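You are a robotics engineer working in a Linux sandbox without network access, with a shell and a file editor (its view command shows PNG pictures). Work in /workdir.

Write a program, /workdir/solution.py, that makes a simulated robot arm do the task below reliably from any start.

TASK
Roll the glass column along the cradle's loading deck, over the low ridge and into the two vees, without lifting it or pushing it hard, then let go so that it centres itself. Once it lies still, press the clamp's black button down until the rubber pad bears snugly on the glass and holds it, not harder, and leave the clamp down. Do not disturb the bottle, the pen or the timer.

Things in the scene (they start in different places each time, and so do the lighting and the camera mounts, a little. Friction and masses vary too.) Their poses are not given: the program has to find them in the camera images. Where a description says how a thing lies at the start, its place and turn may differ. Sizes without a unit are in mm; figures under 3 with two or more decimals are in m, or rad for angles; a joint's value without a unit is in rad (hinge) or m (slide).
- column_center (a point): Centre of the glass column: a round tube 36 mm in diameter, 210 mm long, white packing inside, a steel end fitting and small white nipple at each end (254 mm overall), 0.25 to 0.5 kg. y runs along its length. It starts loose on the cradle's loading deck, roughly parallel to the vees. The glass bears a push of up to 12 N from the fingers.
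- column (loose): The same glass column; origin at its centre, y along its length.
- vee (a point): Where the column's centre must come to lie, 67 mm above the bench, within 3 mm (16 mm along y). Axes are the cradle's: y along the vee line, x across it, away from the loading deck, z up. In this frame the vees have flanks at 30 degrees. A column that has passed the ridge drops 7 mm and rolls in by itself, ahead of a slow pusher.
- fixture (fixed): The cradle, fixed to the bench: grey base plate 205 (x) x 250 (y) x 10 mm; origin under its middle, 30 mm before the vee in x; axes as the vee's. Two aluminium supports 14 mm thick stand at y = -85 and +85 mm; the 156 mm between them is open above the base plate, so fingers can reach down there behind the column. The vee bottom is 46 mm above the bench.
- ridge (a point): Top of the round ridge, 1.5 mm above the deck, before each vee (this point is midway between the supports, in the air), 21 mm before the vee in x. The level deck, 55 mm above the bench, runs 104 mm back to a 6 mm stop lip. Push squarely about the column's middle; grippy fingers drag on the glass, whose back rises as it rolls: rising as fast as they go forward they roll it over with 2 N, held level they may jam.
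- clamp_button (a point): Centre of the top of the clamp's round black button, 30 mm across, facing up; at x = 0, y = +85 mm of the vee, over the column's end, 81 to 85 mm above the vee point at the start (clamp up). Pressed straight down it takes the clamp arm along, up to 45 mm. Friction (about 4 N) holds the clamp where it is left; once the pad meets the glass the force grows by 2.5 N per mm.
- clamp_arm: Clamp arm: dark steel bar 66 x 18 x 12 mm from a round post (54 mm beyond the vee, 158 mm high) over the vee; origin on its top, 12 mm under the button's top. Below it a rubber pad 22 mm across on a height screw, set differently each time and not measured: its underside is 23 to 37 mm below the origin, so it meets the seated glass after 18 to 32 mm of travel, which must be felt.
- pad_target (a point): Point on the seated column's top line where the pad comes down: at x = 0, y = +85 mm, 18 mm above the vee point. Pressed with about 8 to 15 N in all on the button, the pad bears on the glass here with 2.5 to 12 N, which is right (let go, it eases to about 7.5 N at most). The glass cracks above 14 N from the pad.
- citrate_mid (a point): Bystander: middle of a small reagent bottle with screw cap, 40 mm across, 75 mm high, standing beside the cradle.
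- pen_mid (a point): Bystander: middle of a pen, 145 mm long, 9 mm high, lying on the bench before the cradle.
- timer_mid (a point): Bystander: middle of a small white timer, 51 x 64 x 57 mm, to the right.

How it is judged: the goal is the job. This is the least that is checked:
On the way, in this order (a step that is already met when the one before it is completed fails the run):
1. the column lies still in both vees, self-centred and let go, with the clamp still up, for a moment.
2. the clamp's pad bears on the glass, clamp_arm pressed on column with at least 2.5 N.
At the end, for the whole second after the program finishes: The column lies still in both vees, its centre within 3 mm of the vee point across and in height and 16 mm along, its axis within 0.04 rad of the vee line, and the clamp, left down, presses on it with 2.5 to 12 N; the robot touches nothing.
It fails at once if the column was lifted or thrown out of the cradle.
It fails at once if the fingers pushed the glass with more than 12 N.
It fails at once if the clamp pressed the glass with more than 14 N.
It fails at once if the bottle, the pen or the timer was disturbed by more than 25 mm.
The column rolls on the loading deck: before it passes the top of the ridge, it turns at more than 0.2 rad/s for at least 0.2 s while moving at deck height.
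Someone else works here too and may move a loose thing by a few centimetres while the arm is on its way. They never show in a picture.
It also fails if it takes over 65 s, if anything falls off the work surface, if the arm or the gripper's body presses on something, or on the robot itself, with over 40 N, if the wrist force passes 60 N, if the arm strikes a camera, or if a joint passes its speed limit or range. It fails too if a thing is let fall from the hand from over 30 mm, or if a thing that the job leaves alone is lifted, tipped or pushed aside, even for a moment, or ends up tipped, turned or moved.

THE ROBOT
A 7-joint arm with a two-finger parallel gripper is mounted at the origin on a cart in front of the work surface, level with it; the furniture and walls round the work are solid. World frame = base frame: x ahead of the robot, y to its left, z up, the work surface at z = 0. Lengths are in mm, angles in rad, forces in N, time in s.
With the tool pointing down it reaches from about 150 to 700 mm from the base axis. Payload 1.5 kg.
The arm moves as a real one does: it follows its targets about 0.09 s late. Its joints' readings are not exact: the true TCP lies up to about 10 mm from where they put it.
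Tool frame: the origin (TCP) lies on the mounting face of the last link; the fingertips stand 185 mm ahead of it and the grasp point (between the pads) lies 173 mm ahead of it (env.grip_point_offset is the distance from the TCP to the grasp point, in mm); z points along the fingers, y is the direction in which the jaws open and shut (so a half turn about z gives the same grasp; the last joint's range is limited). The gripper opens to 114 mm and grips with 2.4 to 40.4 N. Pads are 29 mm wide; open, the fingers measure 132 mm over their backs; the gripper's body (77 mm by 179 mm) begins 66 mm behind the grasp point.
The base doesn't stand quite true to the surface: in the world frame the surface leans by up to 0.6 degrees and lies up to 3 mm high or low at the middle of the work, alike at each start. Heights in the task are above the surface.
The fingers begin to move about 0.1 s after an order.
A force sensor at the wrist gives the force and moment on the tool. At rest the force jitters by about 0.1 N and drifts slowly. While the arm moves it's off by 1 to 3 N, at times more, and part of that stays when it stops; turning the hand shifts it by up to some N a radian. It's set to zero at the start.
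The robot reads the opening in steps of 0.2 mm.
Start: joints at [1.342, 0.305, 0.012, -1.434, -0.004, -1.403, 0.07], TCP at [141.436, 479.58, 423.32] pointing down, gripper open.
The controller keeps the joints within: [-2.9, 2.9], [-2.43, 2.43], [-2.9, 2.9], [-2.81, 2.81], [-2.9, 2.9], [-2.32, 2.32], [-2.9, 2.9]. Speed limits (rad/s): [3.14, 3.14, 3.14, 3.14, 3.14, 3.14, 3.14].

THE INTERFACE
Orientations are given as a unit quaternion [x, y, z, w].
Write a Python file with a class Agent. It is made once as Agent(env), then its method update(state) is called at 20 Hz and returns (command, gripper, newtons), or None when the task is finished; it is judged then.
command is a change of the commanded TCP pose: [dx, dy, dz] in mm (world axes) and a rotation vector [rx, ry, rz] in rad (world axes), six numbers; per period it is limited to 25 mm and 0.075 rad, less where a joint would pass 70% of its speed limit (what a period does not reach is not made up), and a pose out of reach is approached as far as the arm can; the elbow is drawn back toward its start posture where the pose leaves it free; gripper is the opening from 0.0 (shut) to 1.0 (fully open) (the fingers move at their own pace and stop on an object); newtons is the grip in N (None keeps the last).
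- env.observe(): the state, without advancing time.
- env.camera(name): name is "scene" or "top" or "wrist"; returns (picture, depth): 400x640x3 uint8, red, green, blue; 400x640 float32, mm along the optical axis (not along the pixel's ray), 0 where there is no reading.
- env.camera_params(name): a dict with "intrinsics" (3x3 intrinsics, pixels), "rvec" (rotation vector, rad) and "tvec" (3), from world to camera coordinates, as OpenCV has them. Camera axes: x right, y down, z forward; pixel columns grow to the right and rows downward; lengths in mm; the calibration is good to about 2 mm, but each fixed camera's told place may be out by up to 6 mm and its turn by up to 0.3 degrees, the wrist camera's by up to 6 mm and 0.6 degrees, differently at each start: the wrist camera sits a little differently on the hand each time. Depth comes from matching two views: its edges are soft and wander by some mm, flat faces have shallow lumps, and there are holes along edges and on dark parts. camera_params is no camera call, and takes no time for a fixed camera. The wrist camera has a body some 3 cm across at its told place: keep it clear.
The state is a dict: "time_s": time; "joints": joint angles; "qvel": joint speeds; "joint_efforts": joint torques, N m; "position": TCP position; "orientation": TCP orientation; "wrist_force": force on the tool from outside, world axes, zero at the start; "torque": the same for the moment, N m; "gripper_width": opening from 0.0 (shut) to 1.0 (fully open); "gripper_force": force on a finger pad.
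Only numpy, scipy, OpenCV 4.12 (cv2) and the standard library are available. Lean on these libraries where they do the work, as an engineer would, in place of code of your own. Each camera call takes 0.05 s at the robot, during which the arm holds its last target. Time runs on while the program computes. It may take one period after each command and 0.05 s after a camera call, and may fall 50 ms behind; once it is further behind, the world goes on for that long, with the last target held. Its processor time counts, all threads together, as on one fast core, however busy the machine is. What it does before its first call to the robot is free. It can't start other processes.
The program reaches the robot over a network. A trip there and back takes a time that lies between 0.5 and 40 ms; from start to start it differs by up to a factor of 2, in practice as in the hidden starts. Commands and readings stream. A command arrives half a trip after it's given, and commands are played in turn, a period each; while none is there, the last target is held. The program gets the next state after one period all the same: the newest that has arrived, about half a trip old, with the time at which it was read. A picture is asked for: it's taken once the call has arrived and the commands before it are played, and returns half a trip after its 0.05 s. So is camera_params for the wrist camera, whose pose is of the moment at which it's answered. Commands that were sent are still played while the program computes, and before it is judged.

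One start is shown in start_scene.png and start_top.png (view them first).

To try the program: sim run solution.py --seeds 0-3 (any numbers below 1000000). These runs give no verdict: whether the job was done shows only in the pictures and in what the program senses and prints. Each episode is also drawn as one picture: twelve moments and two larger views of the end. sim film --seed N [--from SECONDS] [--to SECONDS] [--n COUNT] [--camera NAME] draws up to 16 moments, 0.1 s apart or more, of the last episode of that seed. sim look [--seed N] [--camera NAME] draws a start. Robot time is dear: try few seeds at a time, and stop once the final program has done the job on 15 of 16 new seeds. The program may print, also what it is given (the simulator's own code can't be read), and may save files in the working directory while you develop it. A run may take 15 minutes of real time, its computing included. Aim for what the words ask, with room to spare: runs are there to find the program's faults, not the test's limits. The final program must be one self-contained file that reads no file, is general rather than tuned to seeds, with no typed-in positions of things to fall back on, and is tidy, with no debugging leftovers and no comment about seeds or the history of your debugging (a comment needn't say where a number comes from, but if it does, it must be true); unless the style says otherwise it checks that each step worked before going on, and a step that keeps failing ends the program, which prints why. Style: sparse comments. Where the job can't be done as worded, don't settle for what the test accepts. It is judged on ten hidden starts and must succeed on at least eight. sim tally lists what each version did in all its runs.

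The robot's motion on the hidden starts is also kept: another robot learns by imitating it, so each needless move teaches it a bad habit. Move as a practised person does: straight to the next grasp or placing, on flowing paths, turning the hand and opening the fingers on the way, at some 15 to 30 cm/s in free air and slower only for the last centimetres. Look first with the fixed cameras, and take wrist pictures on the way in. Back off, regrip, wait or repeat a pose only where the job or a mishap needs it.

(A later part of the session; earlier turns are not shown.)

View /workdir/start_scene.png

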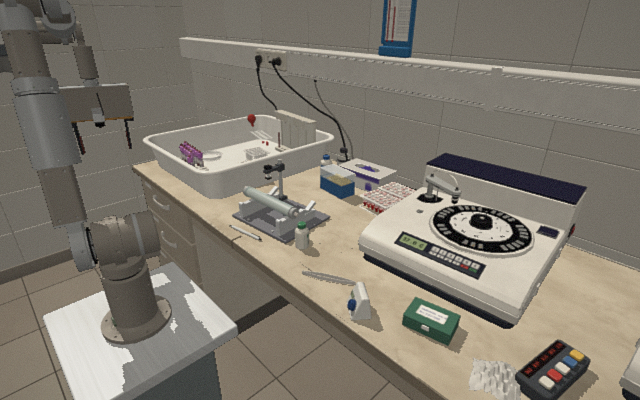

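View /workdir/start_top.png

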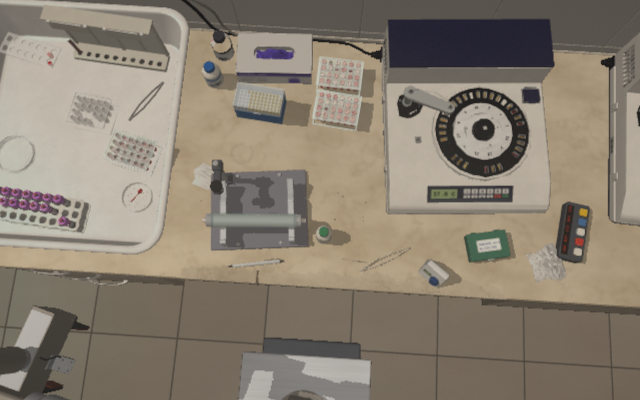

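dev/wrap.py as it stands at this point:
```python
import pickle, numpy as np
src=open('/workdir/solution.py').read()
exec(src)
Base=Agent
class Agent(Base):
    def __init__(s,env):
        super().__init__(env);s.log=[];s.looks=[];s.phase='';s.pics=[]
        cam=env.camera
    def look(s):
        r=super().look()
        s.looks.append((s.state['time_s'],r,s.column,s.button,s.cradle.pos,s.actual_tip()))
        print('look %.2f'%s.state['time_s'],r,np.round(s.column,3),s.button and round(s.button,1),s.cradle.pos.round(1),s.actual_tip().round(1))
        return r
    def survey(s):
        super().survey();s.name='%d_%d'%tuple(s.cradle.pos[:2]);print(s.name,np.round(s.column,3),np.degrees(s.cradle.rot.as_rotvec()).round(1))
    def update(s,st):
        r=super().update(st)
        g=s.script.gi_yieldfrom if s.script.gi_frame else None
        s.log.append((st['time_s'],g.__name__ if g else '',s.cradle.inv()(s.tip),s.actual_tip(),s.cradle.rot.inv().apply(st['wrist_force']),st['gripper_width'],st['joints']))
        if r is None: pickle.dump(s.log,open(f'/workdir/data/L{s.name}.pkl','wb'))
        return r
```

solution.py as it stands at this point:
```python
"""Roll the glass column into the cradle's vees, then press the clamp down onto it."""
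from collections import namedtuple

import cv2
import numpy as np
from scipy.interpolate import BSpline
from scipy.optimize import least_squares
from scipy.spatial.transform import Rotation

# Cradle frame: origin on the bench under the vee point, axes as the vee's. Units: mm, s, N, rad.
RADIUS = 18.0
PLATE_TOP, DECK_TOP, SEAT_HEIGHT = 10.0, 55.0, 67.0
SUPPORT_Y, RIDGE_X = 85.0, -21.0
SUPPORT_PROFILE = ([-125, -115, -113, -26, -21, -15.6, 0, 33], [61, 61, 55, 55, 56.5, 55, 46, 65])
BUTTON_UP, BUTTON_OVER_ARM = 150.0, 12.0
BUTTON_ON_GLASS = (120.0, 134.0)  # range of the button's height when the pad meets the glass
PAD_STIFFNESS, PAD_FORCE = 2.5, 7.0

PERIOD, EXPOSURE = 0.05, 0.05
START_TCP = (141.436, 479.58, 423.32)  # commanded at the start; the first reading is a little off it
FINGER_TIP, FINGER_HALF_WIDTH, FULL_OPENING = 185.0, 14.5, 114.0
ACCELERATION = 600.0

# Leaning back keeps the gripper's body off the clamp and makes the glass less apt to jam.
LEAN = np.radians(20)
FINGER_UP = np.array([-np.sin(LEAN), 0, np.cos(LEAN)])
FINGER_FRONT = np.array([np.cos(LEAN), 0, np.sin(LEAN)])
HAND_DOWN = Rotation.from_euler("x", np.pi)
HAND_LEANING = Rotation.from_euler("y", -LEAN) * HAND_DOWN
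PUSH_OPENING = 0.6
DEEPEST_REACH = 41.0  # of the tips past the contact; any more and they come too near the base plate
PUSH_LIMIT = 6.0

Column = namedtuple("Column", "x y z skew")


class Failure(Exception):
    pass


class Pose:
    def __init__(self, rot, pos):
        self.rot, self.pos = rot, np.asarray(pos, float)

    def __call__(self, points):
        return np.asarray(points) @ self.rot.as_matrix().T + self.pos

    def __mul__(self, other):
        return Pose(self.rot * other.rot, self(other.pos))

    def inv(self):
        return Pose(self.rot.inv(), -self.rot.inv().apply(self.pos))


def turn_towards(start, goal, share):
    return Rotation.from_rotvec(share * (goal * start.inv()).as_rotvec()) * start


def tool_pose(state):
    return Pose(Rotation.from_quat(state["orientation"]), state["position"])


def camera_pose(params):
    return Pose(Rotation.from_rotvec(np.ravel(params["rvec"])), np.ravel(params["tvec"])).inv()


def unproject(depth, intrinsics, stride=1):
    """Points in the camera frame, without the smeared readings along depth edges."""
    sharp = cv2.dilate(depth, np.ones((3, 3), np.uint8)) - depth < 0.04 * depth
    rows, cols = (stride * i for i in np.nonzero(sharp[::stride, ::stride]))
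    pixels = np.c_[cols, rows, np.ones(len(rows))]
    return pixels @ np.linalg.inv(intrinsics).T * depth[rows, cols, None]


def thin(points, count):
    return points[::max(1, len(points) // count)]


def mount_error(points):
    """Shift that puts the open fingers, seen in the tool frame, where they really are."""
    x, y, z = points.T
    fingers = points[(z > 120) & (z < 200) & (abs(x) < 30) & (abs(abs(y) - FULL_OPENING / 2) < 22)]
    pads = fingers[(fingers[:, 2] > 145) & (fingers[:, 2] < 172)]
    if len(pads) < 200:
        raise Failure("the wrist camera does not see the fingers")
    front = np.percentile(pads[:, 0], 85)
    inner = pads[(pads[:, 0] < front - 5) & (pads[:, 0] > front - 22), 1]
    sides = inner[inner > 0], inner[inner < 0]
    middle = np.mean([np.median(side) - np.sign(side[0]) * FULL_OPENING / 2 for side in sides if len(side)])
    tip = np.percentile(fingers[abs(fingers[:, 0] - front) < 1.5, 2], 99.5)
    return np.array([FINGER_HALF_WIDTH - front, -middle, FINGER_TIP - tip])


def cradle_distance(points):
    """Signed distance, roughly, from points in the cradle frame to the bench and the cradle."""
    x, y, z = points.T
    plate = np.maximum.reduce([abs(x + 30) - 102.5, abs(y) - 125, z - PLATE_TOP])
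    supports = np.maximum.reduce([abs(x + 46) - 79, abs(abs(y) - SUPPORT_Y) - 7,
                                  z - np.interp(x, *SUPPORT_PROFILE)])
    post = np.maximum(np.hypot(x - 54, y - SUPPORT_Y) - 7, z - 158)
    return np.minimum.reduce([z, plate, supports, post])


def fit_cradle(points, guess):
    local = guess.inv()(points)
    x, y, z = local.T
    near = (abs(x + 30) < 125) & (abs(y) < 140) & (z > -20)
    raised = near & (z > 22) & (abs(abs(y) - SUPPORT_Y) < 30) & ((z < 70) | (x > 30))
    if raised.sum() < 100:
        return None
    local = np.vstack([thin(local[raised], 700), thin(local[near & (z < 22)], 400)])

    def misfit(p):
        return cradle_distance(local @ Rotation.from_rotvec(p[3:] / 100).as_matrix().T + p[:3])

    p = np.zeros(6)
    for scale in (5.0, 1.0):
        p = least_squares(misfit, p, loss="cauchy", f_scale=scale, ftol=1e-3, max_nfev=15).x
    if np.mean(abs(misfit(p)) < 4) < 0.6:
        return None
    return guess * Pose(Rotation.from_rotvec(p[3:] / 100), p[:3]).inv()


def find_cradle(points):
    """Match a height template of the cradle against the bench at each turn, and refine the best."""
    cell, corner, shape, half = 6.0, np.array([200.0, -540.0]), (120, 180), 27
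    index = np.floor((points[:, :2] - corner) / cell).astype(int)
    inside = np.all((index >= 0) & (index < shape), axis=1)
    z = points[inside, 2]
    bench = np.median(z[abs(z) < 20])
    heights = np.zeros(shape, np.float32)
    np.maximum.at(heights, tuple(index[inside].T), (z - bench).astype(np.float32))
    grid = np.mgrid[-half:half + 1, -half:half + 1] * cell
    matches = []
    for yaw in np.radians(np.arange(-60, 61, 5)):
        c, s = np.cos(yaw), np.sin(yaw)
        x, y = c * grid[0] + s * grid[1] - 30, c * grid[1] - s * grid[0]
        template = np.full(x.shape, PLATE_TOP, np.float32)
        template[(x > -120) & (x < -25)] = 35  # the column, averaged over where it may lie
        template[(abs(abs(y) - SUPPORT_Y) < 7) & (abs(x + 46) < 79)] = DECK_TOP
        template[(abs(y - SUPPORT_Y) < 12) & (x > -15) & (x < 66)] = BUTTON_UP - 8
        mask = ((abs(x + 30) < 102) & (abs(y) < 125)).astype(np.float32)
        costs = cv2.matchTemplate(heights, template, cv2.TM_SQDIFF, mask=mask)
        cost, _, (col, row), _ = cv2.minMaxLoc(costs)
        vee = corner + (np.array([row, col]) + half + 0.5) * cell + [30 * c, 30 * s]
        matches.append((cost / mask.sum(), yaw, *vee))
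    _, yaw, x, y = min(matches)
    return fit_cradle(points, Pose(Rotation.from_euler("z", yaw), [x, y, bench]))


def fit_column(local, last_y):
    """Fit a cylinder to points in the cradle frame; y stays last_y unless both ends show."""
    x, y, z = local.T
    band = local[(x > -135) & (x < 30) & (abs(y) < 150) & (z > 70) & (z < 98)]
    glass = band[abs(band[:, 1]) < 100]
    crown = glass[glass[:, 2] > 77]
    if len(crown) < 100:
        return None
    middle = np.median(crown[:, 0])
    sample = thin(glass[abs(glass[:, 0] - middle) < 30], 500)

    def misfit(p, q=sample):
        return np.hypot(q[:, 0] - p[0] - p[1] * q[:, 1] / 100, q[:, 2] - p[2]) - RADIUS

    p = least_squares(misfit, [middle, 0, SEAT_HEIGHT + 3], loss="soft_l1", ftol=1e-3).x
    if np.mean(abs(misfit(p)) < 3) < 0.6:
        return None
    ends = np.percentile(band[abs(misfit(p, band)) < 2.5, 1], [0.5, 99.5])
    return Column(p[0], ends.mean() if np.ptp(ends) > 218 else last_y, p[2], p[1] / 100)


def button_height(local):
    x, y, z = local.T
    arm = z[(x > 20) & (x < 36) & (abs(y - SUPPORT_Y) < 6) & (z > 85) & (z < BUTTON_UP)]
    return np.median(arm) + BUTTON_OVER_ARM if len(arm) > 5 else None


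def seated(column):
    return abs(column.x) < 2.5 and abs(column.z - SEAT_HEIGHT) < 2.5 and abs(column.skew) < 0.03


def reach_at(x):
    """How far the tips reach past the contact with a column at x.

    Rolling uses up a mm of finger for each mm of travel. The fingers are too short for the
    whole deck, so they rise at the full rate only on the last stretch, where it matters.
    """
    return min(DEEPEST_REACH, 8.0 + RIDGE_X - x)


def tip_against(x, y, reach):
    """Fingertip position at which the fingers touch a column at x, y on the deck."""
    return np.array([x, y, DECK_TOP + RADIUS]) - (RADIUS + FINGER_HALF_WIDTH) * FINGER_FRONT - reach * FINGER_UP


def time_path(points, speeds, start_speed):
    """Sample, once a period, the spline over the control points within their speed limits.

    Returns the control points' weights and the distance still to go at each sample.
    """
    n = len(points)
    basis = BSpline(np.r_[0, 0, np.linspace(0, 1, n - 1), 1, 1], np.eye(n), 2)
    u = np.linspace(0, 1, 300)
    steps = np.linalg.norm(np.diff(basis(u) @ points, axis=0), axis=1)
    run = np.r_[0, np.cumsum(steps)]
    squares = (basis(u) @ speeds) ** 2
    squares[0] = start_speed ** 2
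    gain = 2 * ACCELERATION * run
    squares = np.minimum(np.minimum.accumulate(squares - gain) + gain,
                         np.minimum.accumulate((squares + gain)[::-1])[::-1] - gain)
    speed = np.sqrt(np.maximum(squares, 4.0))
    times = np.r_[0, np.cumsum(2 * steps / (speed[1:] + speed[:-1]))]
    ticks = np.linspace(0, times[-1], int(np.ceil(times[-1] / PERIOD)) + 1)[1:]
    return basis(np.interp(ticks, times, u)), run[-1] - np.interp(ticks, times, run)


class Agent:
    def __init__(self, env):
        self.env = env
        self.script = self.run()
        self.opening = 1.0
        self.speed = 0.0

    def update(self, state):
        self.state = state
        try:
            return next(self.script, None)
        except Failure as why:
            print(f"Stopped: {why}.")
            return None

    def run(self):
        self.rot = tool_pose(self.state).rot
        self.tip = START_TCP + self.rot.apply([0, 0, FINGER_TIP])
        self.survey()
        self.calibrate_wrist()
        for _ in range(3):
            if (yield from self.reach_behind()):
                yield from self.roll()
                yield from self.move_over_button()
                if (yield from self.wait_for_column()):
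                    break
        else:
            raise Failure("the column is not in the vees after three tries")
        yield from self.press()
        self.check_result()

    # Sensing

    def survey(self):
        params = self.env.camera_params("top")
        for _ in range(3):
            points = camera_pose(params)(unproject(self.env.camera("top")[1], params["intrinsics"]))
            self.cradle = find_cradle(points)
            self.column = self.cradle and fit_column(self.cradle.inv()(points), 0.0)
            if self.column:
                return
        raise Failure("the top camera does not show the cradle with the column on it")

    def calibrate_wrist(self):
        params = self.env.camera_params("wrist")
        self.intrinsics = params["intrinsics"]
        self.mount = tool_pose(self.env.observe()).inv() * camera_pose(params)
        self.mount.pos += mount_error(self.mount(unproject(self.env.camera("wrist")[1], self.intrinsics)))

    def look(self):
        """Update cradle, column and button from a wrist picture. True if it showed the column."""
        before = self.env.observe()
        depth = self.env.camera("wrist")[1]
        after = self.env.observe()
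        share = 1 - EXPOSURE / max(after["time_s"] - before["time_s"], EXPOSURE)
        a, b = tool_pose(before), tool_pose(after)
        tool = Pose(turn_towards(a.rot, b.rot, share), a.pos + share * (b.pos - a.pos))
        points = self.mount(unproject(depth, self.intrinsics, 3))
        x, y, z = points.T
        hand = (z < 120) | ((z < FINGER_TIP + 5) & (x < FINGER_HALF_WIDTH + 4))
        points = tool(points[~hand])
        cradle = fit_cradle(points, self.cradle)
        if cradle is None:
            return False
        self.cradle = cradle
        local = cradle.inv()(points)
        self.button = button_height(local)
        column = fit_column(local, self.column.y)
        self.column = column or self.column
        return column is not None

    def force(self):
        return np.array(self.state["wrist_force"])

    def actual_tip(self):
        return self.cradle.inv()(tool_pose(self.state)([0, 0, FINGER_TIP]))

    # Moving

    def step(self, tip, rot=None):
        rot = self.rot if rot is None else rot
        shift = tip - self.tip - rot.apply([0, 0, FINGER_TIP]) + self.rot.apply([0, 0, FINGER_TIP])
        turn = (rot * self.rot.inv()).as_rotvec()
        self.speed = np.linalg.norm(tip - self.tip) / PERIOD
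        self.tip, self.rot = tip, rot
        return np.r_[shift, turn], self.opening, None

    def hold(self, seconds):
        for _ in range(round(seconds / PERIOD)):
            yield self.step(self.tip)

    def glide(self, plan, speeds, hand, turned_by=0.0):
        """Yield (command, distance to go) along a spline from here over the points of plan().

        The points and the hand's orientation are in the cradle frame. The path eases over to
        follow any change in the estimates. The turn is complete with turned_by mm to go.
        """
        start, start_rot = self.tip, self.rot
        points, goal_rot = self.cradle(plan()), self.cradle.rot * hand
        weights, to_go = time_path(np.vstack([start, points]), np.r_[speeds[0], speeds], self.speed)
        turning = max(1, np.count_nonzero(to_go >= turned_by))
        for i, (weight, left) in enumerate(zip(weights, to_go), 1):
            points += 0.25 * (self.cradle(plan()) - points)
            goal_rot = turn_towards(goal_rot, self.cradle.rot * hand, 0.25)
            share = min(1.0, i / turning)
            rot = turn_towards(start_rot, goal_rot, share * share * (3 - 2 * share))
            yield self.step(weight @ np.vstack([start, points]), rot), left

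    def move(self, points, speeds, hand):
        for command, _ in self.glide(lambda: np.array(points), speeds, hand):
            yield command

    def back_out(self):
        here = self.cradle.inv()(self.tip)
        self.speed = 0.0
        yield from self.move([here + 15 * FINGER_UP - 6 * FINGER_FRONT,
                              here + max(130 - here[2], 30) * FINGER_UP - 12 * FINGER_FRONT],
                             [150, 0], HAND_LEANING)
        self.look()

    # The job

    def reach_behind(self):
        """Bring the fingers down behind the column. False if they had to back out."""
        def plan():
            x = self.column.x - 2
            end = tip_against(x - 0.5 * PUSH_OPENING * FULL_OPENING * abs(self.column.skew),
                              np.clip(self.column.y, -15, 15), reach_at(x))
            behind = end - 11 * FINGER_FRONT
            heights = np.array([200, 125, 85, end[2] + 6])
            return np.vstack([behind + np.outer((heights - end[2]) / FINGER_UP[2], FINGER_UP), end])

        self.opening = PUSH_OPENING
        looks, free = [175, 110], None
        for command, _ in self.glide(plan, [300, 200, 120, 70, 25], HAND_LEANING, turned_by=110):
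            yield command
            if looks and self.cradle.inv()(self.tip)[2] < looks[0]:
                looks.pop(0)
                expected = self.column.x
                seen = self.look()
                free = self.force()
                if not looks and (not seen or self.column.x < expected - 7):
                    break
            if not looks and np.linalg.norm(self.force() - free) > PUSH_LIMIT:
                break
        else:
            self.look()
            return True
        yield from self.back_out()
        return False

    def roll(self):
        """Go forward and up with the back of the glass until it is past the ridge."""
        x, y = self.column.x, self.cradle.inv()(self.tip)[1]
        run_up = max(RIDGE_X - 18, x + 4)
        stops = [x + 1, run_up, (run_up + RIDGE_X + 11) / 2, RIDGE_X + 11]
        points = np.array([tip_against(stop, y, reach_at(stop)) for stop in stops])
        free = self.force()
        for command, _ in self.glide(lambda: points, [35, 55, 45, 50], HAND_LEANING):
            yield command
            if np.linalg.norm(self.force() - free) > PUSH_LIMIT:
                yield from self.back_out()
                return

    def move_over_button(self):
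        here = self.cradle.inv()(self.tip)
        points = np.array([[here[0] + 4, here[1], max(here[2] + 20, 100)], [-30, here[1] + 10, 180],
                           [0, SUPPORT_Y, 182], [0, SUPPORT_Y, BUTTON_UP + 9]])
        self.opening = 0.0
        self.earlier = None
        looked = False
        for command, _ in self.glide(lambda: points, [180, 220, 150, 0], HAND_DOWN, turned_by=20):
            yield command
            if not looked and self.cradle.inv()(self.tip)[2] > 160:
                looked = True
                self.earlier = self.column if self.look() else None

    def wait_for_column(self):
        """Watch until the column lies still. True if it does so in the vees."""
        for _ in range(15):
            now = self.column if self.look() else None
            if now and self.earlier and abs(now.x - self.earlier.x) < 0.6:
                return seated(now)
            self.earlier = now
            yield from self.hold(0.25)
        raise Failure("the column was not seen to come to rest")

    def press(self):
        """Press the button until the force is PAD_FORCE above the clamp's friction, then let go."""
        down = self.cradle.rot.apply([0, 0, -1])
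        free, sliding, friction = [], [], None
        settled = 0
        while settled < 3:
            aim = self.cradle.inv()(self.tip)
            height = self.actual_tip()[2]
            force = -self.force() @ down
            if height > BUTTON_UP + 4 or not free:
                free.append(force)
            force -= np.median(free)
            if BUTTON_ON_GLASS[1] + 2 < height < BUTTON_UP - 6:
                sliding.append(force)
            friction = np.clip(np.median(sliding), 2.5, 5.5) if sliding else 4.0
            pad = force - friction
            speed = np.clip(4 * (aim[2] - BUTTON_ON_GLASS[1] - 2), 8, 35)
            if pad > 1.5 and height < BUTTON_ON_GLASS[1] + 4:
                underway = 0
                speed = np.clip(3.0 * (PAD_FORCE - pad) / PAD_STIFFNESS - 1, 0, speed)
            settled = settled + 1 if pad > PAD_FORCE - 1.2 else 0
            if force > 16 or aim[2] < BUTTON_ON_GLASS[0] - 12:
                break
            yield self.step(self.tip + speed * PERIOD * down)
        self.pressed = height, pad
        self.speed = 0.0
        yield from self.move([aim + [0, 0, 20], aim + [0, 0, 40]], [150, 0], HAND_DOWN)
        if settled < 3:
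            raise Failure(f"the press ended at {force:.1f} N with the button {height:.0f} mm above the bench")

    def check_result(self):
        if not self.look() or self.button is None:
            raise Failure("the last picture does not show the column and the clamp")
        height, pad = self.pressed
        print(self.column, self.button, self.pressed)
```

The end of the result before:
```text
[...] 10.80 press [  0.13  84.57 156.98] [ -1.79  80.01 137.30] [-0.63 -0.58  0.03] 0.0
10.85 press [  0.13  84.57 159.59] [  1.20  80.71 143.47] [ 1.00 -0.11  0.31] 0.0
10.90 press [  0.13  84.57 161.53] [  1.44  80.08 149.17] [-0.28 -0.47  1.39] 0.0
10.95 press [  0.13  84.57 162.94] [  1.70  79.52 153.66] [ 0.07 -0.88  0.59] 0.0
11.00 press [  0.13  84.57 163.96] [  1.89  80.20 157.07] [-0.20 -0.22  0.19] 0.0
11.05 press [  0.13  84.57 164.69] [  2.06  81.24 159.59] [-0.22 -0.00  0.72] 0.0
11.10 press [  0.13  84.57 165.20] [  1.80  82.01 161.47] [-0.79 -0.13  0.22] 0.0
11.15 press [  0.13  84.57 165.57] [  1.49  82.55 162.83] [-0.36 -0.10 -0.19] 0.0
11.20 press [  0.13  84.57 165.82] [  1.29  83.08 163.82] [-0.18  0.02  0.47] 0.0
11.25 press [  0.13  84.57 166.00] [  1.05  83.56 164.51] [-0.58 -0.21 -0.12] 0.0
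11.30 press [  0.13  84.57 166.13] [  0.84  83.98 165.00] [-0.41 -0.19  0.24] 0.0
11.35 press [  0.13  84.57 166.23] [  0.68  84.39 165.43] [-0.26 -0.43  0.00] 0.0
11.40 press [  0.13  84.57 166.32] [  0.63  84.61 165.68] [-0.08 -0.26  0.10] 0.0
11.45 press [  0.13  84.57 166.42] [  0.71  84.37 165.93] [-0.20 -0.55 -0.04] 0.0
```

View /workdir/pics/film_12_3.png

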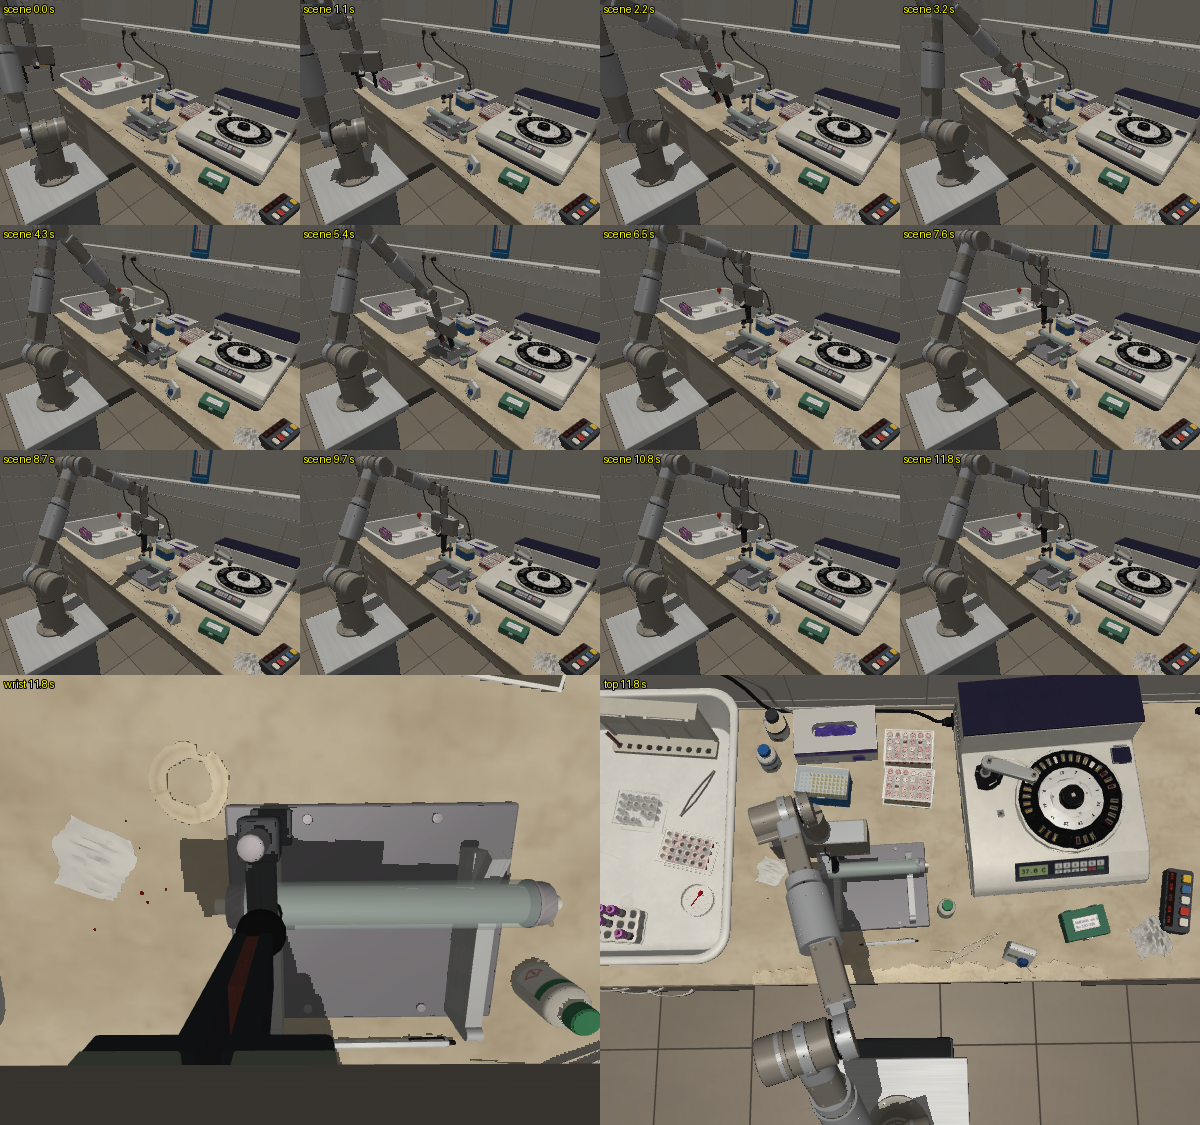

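```bash
cd /workdir; python - <<'E'
s=open('solution.py').read()
def rep(a,b):
    global s
    assert s.count(a)==1,a
    s=s.replace(a,b)
rep("from collections import namedtuple","from collections import deque, namedtuple")
rep("ACCELERATION = 600.0","UNSEEN_TIP = 4.2  # the depth picture loses this much of the fingers to its soft edges\nACCELERATION = 600.0")
rep("2], 99.5)\n","2], 99.5) + UNSEEN_TIP\n")
rep("PUSH_LIMIT = 6.0","PUSH_LIMIT = 7.0\nPRESS_SPEED, FEEL_SPEED = 35.0, 9.0")
rep("PAD_STIFFNESS, PAD_FORCE = 2.5, 7.0","PAD_FORCE = 6.0  # the arm's lag adds about 1 N")
rep("squares = (basis(u) @ speeds) ** 2","squares = basis(u) @ np.square(speeds)")
rep("    Returns the control points' weights and the distance still to go at each sample.\n","    Returns the control points' weights at each sample.\n")
rep("    return basis(np.interp(ticks, times, u)), run[-1] - np.interp(ticks, times, run)","    return basis(np.interp(ticks, times, u))")
s=s[:s.index("class Agent:")]+'''class Agent:
    def __init__(self, env):
        self.env = env
        self.script = self.run()
        self.forces = deque(maxlen=9)
        self.opening = 1.0
        self.speed = 0.0

    def update(self, state):
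        self.state = state
        self.forces.append(np.array(state["wrist_force"]))
        try:
            return next(self.script, None)
        except Failure as why:
            print(f"Stopped: {why}.")
            return None

    def run(self):
        self.rot = tool_pose(self.state).rot
        self.tip = START_TCP + self.rot.apply([0, 0, FINGER_TIP])
        self.survey()
        self.calibrate_wrist()
        yield from self.seat_column()
        height, pad = yield from self.press()
        self.check_result(height, pad)

    # Sensing

    def survey(self):
        params = self.env.camera_params("top")
        for _ in range(3):
            points = camera_pose(params)(unproject(self.env.camera("top")[1], params["intrinsics"]))
            self.cradle = find_cradle(points)
            self.column = self.cradle and fit_column(self.cradle.inv()(points), 0.0)
            if self.column:
                return
        raise Failure("the top camera does not show the cradle with the column on it")

    def calibrate_wrist(self):
        params = self.env.camera_params("wrist")
        self.intrinsics = params["intrinsics"]
        self.mount = tool_pose(self.env.observe()).inv() * camera_pose(params)
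        self.mount.pos += mount_error(self.mount(unproject(self.env.camera("wrist")[1], self.intrinsics)))

    def look(self):
        """Update cradle, column and button from a wrist picture. Returns the column if it showed."""
        before = self.env.observe()
        depth = self.env.camera("wrist")[1]
        after = self.env.observe()
        share = 1 - EXPOSURE / max(after["time_s"] - before["time_s"], EXPOSURE)
        a, b = tool_pose(before), tool_pose(after)
        tool = Pose(turn_towards(a.rot, b.rot, share), a.pos + share * (b.pos - a.pos))
        points = self.mount(unproject(depth, self.intrinsics, 3))
        x, y, z = points.T
        hand = (z < 120) | ((z < FINGER_TIP + 5) & (x < FINGER_HALF_WIDTH + 4))
        points = tool(points[~hand])
        cradle = fit_cradle(points, self.cradle)
        if cradle is None:
            return None
        self.cradle = cradle
        local = cradle.inv()(points)
        self.button = button_height(local)
        column = fit_column(local, self.column.y)
        self.column = column or self.column
        return column

    def resting_force(self):
        return np.median(self.forces, axis=0)

    def pushing_hard(self, rest):
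        return np.linalg.norm(self.forces[-1] - rest) > PUSH_LIMIT

    def commanded_tip(self):
        return self.cradle.inv()(self.tip)

    def actual_tip(self):
        return self.cradle.inv()(tool_pose(self.state)([0, 0, FINGER_TIP]))

    # Moving

    def step(self, tip, rot):
        shift = tip - self.tip - rot.apply([0, 0, FINGER_TIP]) + self.rot.apply([0, 0, FINGER_TIP])
        turn = (rot * self.rot.inv()).as_rotvec()
        self.speed = np.linalg.norm(tip - self.tip) / PERIOD
        self.tip, self.rot = tip, rot
        return np.r_[shift, turn], self.opening, None

    def hold(self, seconds):
        for _ in range(round(seconds / PERIOD)):
            yield self.step(self.tip, self.rot)

    def glide(self, plan, speeds, hand, turn_share=1.0):
        """Move the fingertips along a spline from here over the points that plan() gives.

        The points and the hand's orientation are in the cradle frame. The path eases over to
        follow any change in the estimates. The hand turns in the first turn_share of the time.
        """
        start, start_rot = self.tip, self.rot
        points, goal_rot = self.cradle(plan()), self.cradle.rot * hand
        weights = time_path(np.vstack([start, points]), np.r_[speeds[0], speeds], self.speed)
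        for i, weight in enumerate(weights, 1):
            points += 0.25 * (self.cradle(plan()) - points)
            goal_rot = turn_towards(goal_rot, self.cradle.rot * hand, 0.25)
            share = min(1.0, i / (turn_share * len(weights)))
            rot = turn_towards(start_rot, goal_rot, share * share * (3 - 2 * share))
            yield self.step(weight @ np.vstack([start, points]), rot)

    def back_out(self):
        here = self.commanded_tip()
        points = [here + 15 * FINGER_UP - 8 * FINGER_FRONT,
                  here + max(125 - here[2], 30) * FINGER_UP - 12 * FINGER_FRONT]
        self.speed = 0.0
        yield from self.glide(lambda: points, [150, 0], HAND_LEANING)
        self.look()

    # The job

    def seat_column(self):
        for _ in range(4):
            if (yield from self.reach_behind()) and (yield from self.roll()):
                first_seen = yield from self.move_over_button()
                if (yield from self.wait_for_column(first_seen)):
                    return
        raise Failure("the column is not in the vees after four tries")

    def reach_behind(self):
        """Bring the fingers down behind the column. False if it was not where they were heading."""
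        ceiling = self.commanded_tip()[2] + 20

        def plan():
            x, y, _, skew = self.column
            x -= 2 + 0.5 * PUSH_OPENING * FULL_OPENING * abs(skew)
            end = tip_against(x, np.clip(y, -15, 15), reach_at(x))
            heights = np.minimum([200, 125, max(85, end[2] + 12), end[2] + 6], ceiling)
            way_in = end - 11 * FINGER_FRONT + np.outer((heights - end[2]) / FINGER_UP[2], FINGER_UP)
            return np.vstack([way_in, end])

        self.opening = PUSH_OPENING
        look_heights = [height for height in (175, 112) if height < ceiling]
        rest = self.resting_force()
        for command in self.glide(plan, [280, 170, 110, 70, 30], HAND_LEANING, turn_share=0.7):
            yield command
            if look_heights and self.commanded_tip()[2] < look_heights[0]:
                look_heights.pop(0)
                expected = self.column.x
                column = self.look()
                rest = self.resting_force()
                if not look_heights and (column is None or column.x < expected - 7):
                    self.speed = 0.0
                    return False
            if not look_heights and self.pushing_hard(rest):
                yield from self.back_out()
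                return False
        self.look()
        return True

    def roll(self):
        """Go forward and up with the back of the glass until it is past the ridge."""
        x, y = self.column.x, self.commanded_tip()[1]
        run_up = max(RIDGE_X - 18, x + 4)
        end = max(RIDGE_X + 11, x + 8)
        points = [tip_against(stop, y, reach_at(stop)) for stop in (x + 1, run_up, (run_up + end) / 2, end)]
        rest = self.resting_force()
        for command in self.glide(lambda: points, [35, 55, 45, 50], HAND_LEANING):
            yield command
            if self.pushing_hard(rest):
                yield from self.back_out()
                return False
        return True

    def move_over_button(self):
        """Rise off the glass and swing over the button. Returns the column as seen on the way."""
        x, y, _ = self.commanded_tip()
        points = [[x + 4, y, 100], [-30, y + 10, 178], [0, SUPPORT_Y, 182], [0, SUPPORT_Y, BUTTON_UP + 10]]
        self.opening = 0.0
        looked, column = False, None
        for command in self.glide(lambda: points, [170, 190, 130, PRESS_SPEED], HAND_DOWN, turn_share=0.85):
            yield command
            if not looked and self.commanded_tip()[2] > 155:
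                looked, column = True, self.look()
        return column

    def wait_for_column(self, earlier):
        """Watch until the column lies still. True if it does so in the vees."""
        for _ in range(12):
            column = self.look()
            if column and earlier and abs(column.x - earlier.x) < 0.7:
                return seated(column)
            earlier = column
            yield from self.hold(0.4)
        raise Failure("the column was not seen to come to rest")

    def press(self):
        """Press the button until the force is PAD_FORCE above the clamp's friction, then let go."""
        lowest, highest = BUTTON_ON_GLASS
        rest = self.resting_force()
        sliding, pads = [], deque([0.0], maxlen=2)
        aim = self.commanded_tip()
        while min(pads) < PAD_FORCE:
            height, force = self.actual_tip()[2], (self.forces[-1] - rest)[2]
            if force > 15 or aim[2] < lowest - 12:
                break
            if highest + 2 < height < BUTTON_UP - 5:
                sliding.append(force)
            if height < highest + 3:
                pads.append(force - (np.median(sliding) if sliding else 4.0))
            speed = np.clip(5 * (aim[2] - highest), FEEL_SPEED, PRESS_SPEED)
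            aim[2] -= PERIOD * (speed if pads[-1] < PAD_FORCE / 2 else FEEL_SPEED / 2)
            aim[:2] += 0.3 * ([0, SUPPORT_Y] - aim[:2])
            yield self.step(self.cradle(aim), self.rot)
        self.speed = 0.0
        points = [aim + [0, 0, rise] for rise in (5, 15, 40)]
        yield from self.glide(lambda: points, [35, 130, 0], HAND_DOWN)
        if min(pads) < PAD_FORCE:
            raise Failure(f"the press ended at {force:.1f} N with the button {height:.0f} mm above the bench")
        return height, pads[-1]

    def check_result(self, pressed_height, pad):
        column = self.look()
        if column is None or self.button is None:
            raise Failure("the last picture does not show the column and the clamp")
        if not seated(column) or abs(column.y) > 16:
            raise Failure(f"the column is off its seat by {column.x:.1f} mm across and {column.y:.1f} mm along")
        if self.button > pressed_height + 2.5:
            raise Failure("the clamp did not stay down")
        print(f"Done: column {column.x:.1f} mm across, {column.y:.1f} mm along, skew {column.skew:.3f} rad; "
              f"pad pressed with {pad:.1f} N at {pressed_height:.1f} mm, button left at {self.button:.1f} mm.")
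'''
open('solution.py','w').write(s)
E
cat > dev/wrap.py <<'E'
import pickle, numpy as np
np.set_printoptions(suppress=True,precision=3)
exec(open('/workdir/solution.py').read())
Base=Agent
class Agent(Base):
    def __init__(s,env):
        super().__init__(env);s.log=[]
    def look(s):
        r=super().look()
        print('look %.2f'%s.state['time_s'],bool(r),np.round(s.column,3),getattr(s,'button',None) and round(s.button,1),s.cradle.pos.round(1),s.actual_tip().round(1))
        return r
    def survey(s):
        super().survey();s.name='%d_%d'%tuple(s.cradle.pos[:2]);print(s.name,np.round(s.column,3),np.degrees(s.cradle.rot.as_rotvec()).round(1))
    def run(s):
        yield from super().run()
    def update(s,st):
        r=super().update(st)
        g=s.script;ph=''
        while g is not None and g.gi_frame:
            if g.__name__ not in('glide','hold'):ph=g.__name__
            g=g.gi_yieldfrom
        s.log.append((st['time_s'],ph,s.cradle.inv()(s.tip),s.actual_tip(),s.cradle.rot.inv().apply(st['wrist_force']),st['gripper_width'],st['joints']))
        if r is None:
            pickle.dump(s.log,open(f'/workdir/data/L{s.name}.pkl','wb'))
            R=[l for l in s.log if l[1]=='roll'];P=[l for l in s.log if l[1]=='press']
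            if R: print('roll Fx',np.array([l[4][0] for l in R])[::2].round(1).tolist(),'max',max(np.linalg.norm(l[4]) for l in R).round(1),'minz',min(l[3][2] for l in s.log).round(1))
            if P: print('touch z',next(l[3] for l in P if l[4][2]>2.8).round(1),'max F',max(l[4][2] for l in P).round(1),'slide',np.median([l[4][2] for l in P if 136<l[3][2]<145 and l[4][2]>2]).round(1),'min z',min(l[3][2] for l in P).round(1))
        return r
E
sim run dev/wrap.py --seeds 4-9
```

```text
seed 4: ran (10.74 s, 0.07 s of it while the program computed)
  peaks (forces smoothed over 0.04 s; joint_speed as a share of its limit): {'wrist_N': 11.57, 'joint_speed': 0.36}
  printed:
    617_79 [-69.694  -4.045  72.171  -0.   ] [ -0.3   0.3 -15.3]
    look 2.17 True [-71.318  -1.84   72.561   0.034] None [629.3  76.8   2. ] [-198.    17.3  171.9]
    look 2.62 True [-71.17   -2.4    72.551   0.033] None [628.8  75.9   2.3] [-138.9   -4.1  121.5]
    look 3.77 True [-71.082  -2.4    72.609   0.033] None [628.4  75.4   2.3] [-93.3  -3.7  24. ]
    look 5.93 True [ 0.395 -2.4   66.717 -0.004] 149.0 [628.4  73.2   2. ] [-30.9   5.5 152. ]
    look 6.73 True [ 0.082 -2.427 66.803 -0.002] 149.1 [629.3  73.1   1.2] [  0.8  84.1 168.5]
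    look 9.38 True [-0.188 -2.218 66.755 -0.003] 130.5 [629.4  72.9   1.3] [  0.9  84.3 164.8]
    Done: column -0.2 mm across, -2.2 mm along, skew -0.003 rad; pad pressed with 6.4 N at 130.8 mm, button left at 130.5 mm.
    roll Fx [-0.1, -0.7, -0.6, 0.3, 0.4, 0.0, -0.2, 0.1, 0.5, 0.5, 0.4, -0.9, -2.3, -0.4, 0.4] max 2.4 minz 23.5
    touch z [  1.   84.4 149. ] max F 11.7 slide 4.5 min z 130.5
seed 5: ran (12.15 s, 0.07 s of it while the program computed)
  peaks (forces smoothed over 0.04 s; joint_speed as a share of its limit): {'wrist_N': 11.53, 'joint_speed': 0.34}
  printed:
    541_72 [-87.871  -3.452  72.425   0.057] [ 0.1  0.1 -7.9]
    look 2.03 True [-90.05   -1.854  72.606   0.045] None [548.7  70.4   1.7] [-204.5   23.9  175.8]
    look 2.48 True [-89.808  -2.063  72.684   0.044] None [548.9  69.5   0.7] [-159.    -2.6  122.3]
    look 3.64 True [-89.825  -2.063  72.728   0.045] None [548.1  69.8   1.8] [-112.1   -3.7   23.1]
    look 6.19 True [ 0.409 -2.063 66.743 -0.002] 149.7 [548.6  67.6   1.6] [-31.7   5.3 150.4]
    look 6.99 True [ 0.002 -4.702 66.673 -0.003] 149.7 [549.   67.8   1. ] [  1.1  84.4 167.6]
    look 10.79 True [-0.076 -4.564 66.801 -0.003] 120.8 [549.   67.5   0.8] [  1.   84.1 156.1]
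    Done: column -0.1 mm across, -4.6 mm along, skew -0.003 rad; pad pressed with 6.6 N at 121.8 mm, button left at 120.8 mm.
    roll Fx [0.2, 0.5, -0.2, 0.3, 0.3, 0.1, 0.1, 0.0, -0.3, 0.7, 0.2, -0.3, -0.4, -0.2, 0.2, -0.4, -1.9, -0.1, 0.3] max 2.0 minz 22.6
    touch z [  1.   84.7 150.2] max F 11.2 slide 4.4 min z 121.6
seed 6: ran (11.93 s, 0.07 s of it while the program computed)
  peaks (forces smoothed over 0.04 s; joint_speed as a share of its limit): {'wrist_N': 12.14, 'joint_speed': 0.35}
  printed:
    552_44 [-58.683   1.535  72.52    0.007] [-0.1  0.1 -4.4]
    look 2.17 True [-58.591   3.104  72.701   0.016] None [555.1  43.9   1.8] [-171.9   32.   180.1]
    look 2.62 True [-58.471   2.761  72.693   0.018] None [554.8  43.1   2.2] [-126.7    3.2  123.5]
    look 3.77 True [-58.034   2.761  72.545   0.016] None [554.1  42.5   2.4] [-80.2   1.7  23.6]
    look 5.67 True [ 0.025  2.761 66.774  0.   ] 149.4 [554.8  41.    2.1] [-31.2  10.6 152.6]
    look 6.42 True [ 0.006  2.712 66.767 -0.003] 149.4 [555.4  41.1   1.5] [  0.8  84.1 167.9]
    look 10.58 True [-0.229  2.494 66.809  0.001] 119.0 [555.7  41.    1.4] [  0.5  83.9 152.8]
    Done: column -0.2 mm across, 2.5 mm along, skew 0.001 rad; pad pressed with 6.5 N at 118.8 mm, button left at 119.0 mm.
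    roll Fx [0.2, 0.3, -0.2, 0.2, 0.8, 0.1, -0.3, 0.0, 0.8, -0.8, -0.4, 1.0] max 1.2 minz 23.2
    touch z [  1.2  84.8 148.9] max F 11.7 slide 4.8 min z 118.6
seed 7: ran (12.17 s, 0.06 s of it while the program computed)
  peaks (forces smoothed over 0.04 s; joint_speed as a share of its limit): {'wrist_N': 11.27, 'joint_speed': 0.38}
  printed:
    606_117 [-80.854   4.257  71.901  -0.033] [ 0.2 -0.2 -9.2]
    look 2.02 True [-81.341   7.181  72.678  -0.034] None [608.4 113.3   2.2] [-199.5   26.8  178.2]
    look 2.47 True [-81.366   7.193  72.557  -0.032] None [608.1 112.9   2.3] [-148.3    5.5  121.5]
    look 3.62 True [-81.313   7.193  72.661  -0.032] None [608.6 112.8   2.3] [-104.3    5.3   23.9]
    look 6.03 True [ 0.311  7.193 66.711 -0.003] 151.0 [608.  109.9   2.6] [-30.3  15.1 151.5]
    look 6.78 True [ 0.501  9.459 66.821 -0.001] 151.2 [608.5 109.8   2.2] [  1.2  84.2 168.1]
    look 10.82 True [-0.204  8.362 66.755  0.   ] 119.5 [609.2 109.9   2.1] [ -0.4  83.4 152.5]
    Done: column -0.2 mm across, 8.4 mm along, skew 0.000 rad; pad pressed with 6.3 N at 119.3 mm, button left at 119.5 mm.
    roll Fx [-0.4, -0.8, -0.8, 0.0, -0.3, -0.5, 0.0, 0.1, 0.0, -0.5, -0.5, -0.5, -0.5, -0.4, -2.1, -0.9, 0.3] max 2.2 minz 23.5
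    touch z [  1.8  84.7 150.4] max F 11.3 slide 4.3 min z 119.1
seed 8: ran (11.82 s, 0.05 s of it while the program computed)
  peaks (forces smoothed over 0.04 s; joint_speed as a share of its limit): {'wrist_N': 11.84, 'joint_speed': 0.35}
  printed:
    604_129 [-61.514  -0.758  72.512   0.041] [ 0.1  0.1 10.1]
    look 2.16 True [-62.346  -2.618  72.782   0.014] None [610.4 126.7   2.2] [-174.8   31.9  178.3]
    look 2.61 True [-62.532  -2.314  72.679   0.013] None [610.  126.7   2.3] [-130.5   -5.   123. ]
    look 3.77 True [-62.483  -2.314  72.792   0.012] None [609.7 127.4   2.2] [-84.2  -4.1  24.1]
    look 5.77 True [ 0.364 -2.314 66.878 -0.   ] 148.7 [609.7 125.8   1.5] [-30.6   3.7 152.7]
    look 6.57 True [ 0.118 -2.262 66.878 -0.   ] 148.5 [609.9 125.6   1.6] [  1.6  84.3 167.7]
    look 10.47 True [ 0.212 -2.243 66.962 -0.001] 119.4 [609.8 125.6   1.5] [  0.7  83.9 154.2]
    Done: column 0.2 mm across, -2.2 mm along, skew -0.001 rad; pad pressed with 6.7 N at 120.0 mm, button left at 119.4 mm.
    roll Fx [-0.3, 0.1, -0.8, -0.1, -0.5, -0.0, -0.0, -0.5, 0.2, 0.1, -1.2, -1.2, -0.2] max 1.9 minz 23.6
    touch z [  1.5  85.  148.5] max F 11.5 slide 4.3 min z 119.8
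seed 9: ran (10.92 s, 0.05 s of it while the program computed)
  peaks (forces smoothed over 0.04 s; joint_speed as a share of its limit): {'wrist_N': 11.81, 'joint_speed': 0.35}
  printed:
    598_98 [-66.464   8.97   73.231  -0.037] [ 0.2 -0.3  9.9]
    look 2.21 True [-67.601   8.096  72.799  -0.043] None [597.8  92.3   3.7] [-170.2   42.   176.7]
    look 2.66 True [-67.454   8.047  72.804  -0.044] None [596.8  91.6   3.6] [-134.3    7.7  122. ]
    look 3.81 True [-67.258   8.047  72.736  -0.043] None [595.9  91.9   3.4] [-89.6   6.7  24.1]
    look 5.92 True [ 0.426  8.047 66.909  0.003] 151.1 [596.7  90.3   2.2] [-31.4  14.8 152.4]
    look 6.67 True [ 0.157  8.991 66.95  -0.002] 151.2 [597.6  90.3   1.6] [  0.8  84.1 168.2]
    look 9.57 True [-0.161  8.715 66.933 -0.003] 128.2 [597.8  90.4   1.5] [  0.2  84.1 163.6]
    Done: column -0.2 mm across, 8.7 mm along, skew -0.003 rad; pad pressed with 6.4 N at 128.7 mm, button left at 128.2 mm.
    roll Fx [-0.3, -1.7, -1.2, -1.0, -0.2, -0.4, -0.6, -1.2, -0.6, -0.3, -1.1, -2.3, -1.3, -0.3] max 2.5 minz 23.6
    touch z [  1.4  85.1 150.8] max F 11.3 slide 4.3 min z 128.5
seed 4 drawn, picture: /workdir/pics/film_18_4.png
seed 5 drawn, picture: /workdir/pics/film_18_5.png
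seed 6 drawn, picture: /workdir/pics/film_18_6.png
seed 7 drawn, picture: /workdir/pics/film_18_7.png
seed 8 drawn, picture: /workdir/pics/film_18_8.png
seed 9 drawn, picture: /workdir/pics/film_18_9.png
6 run
```

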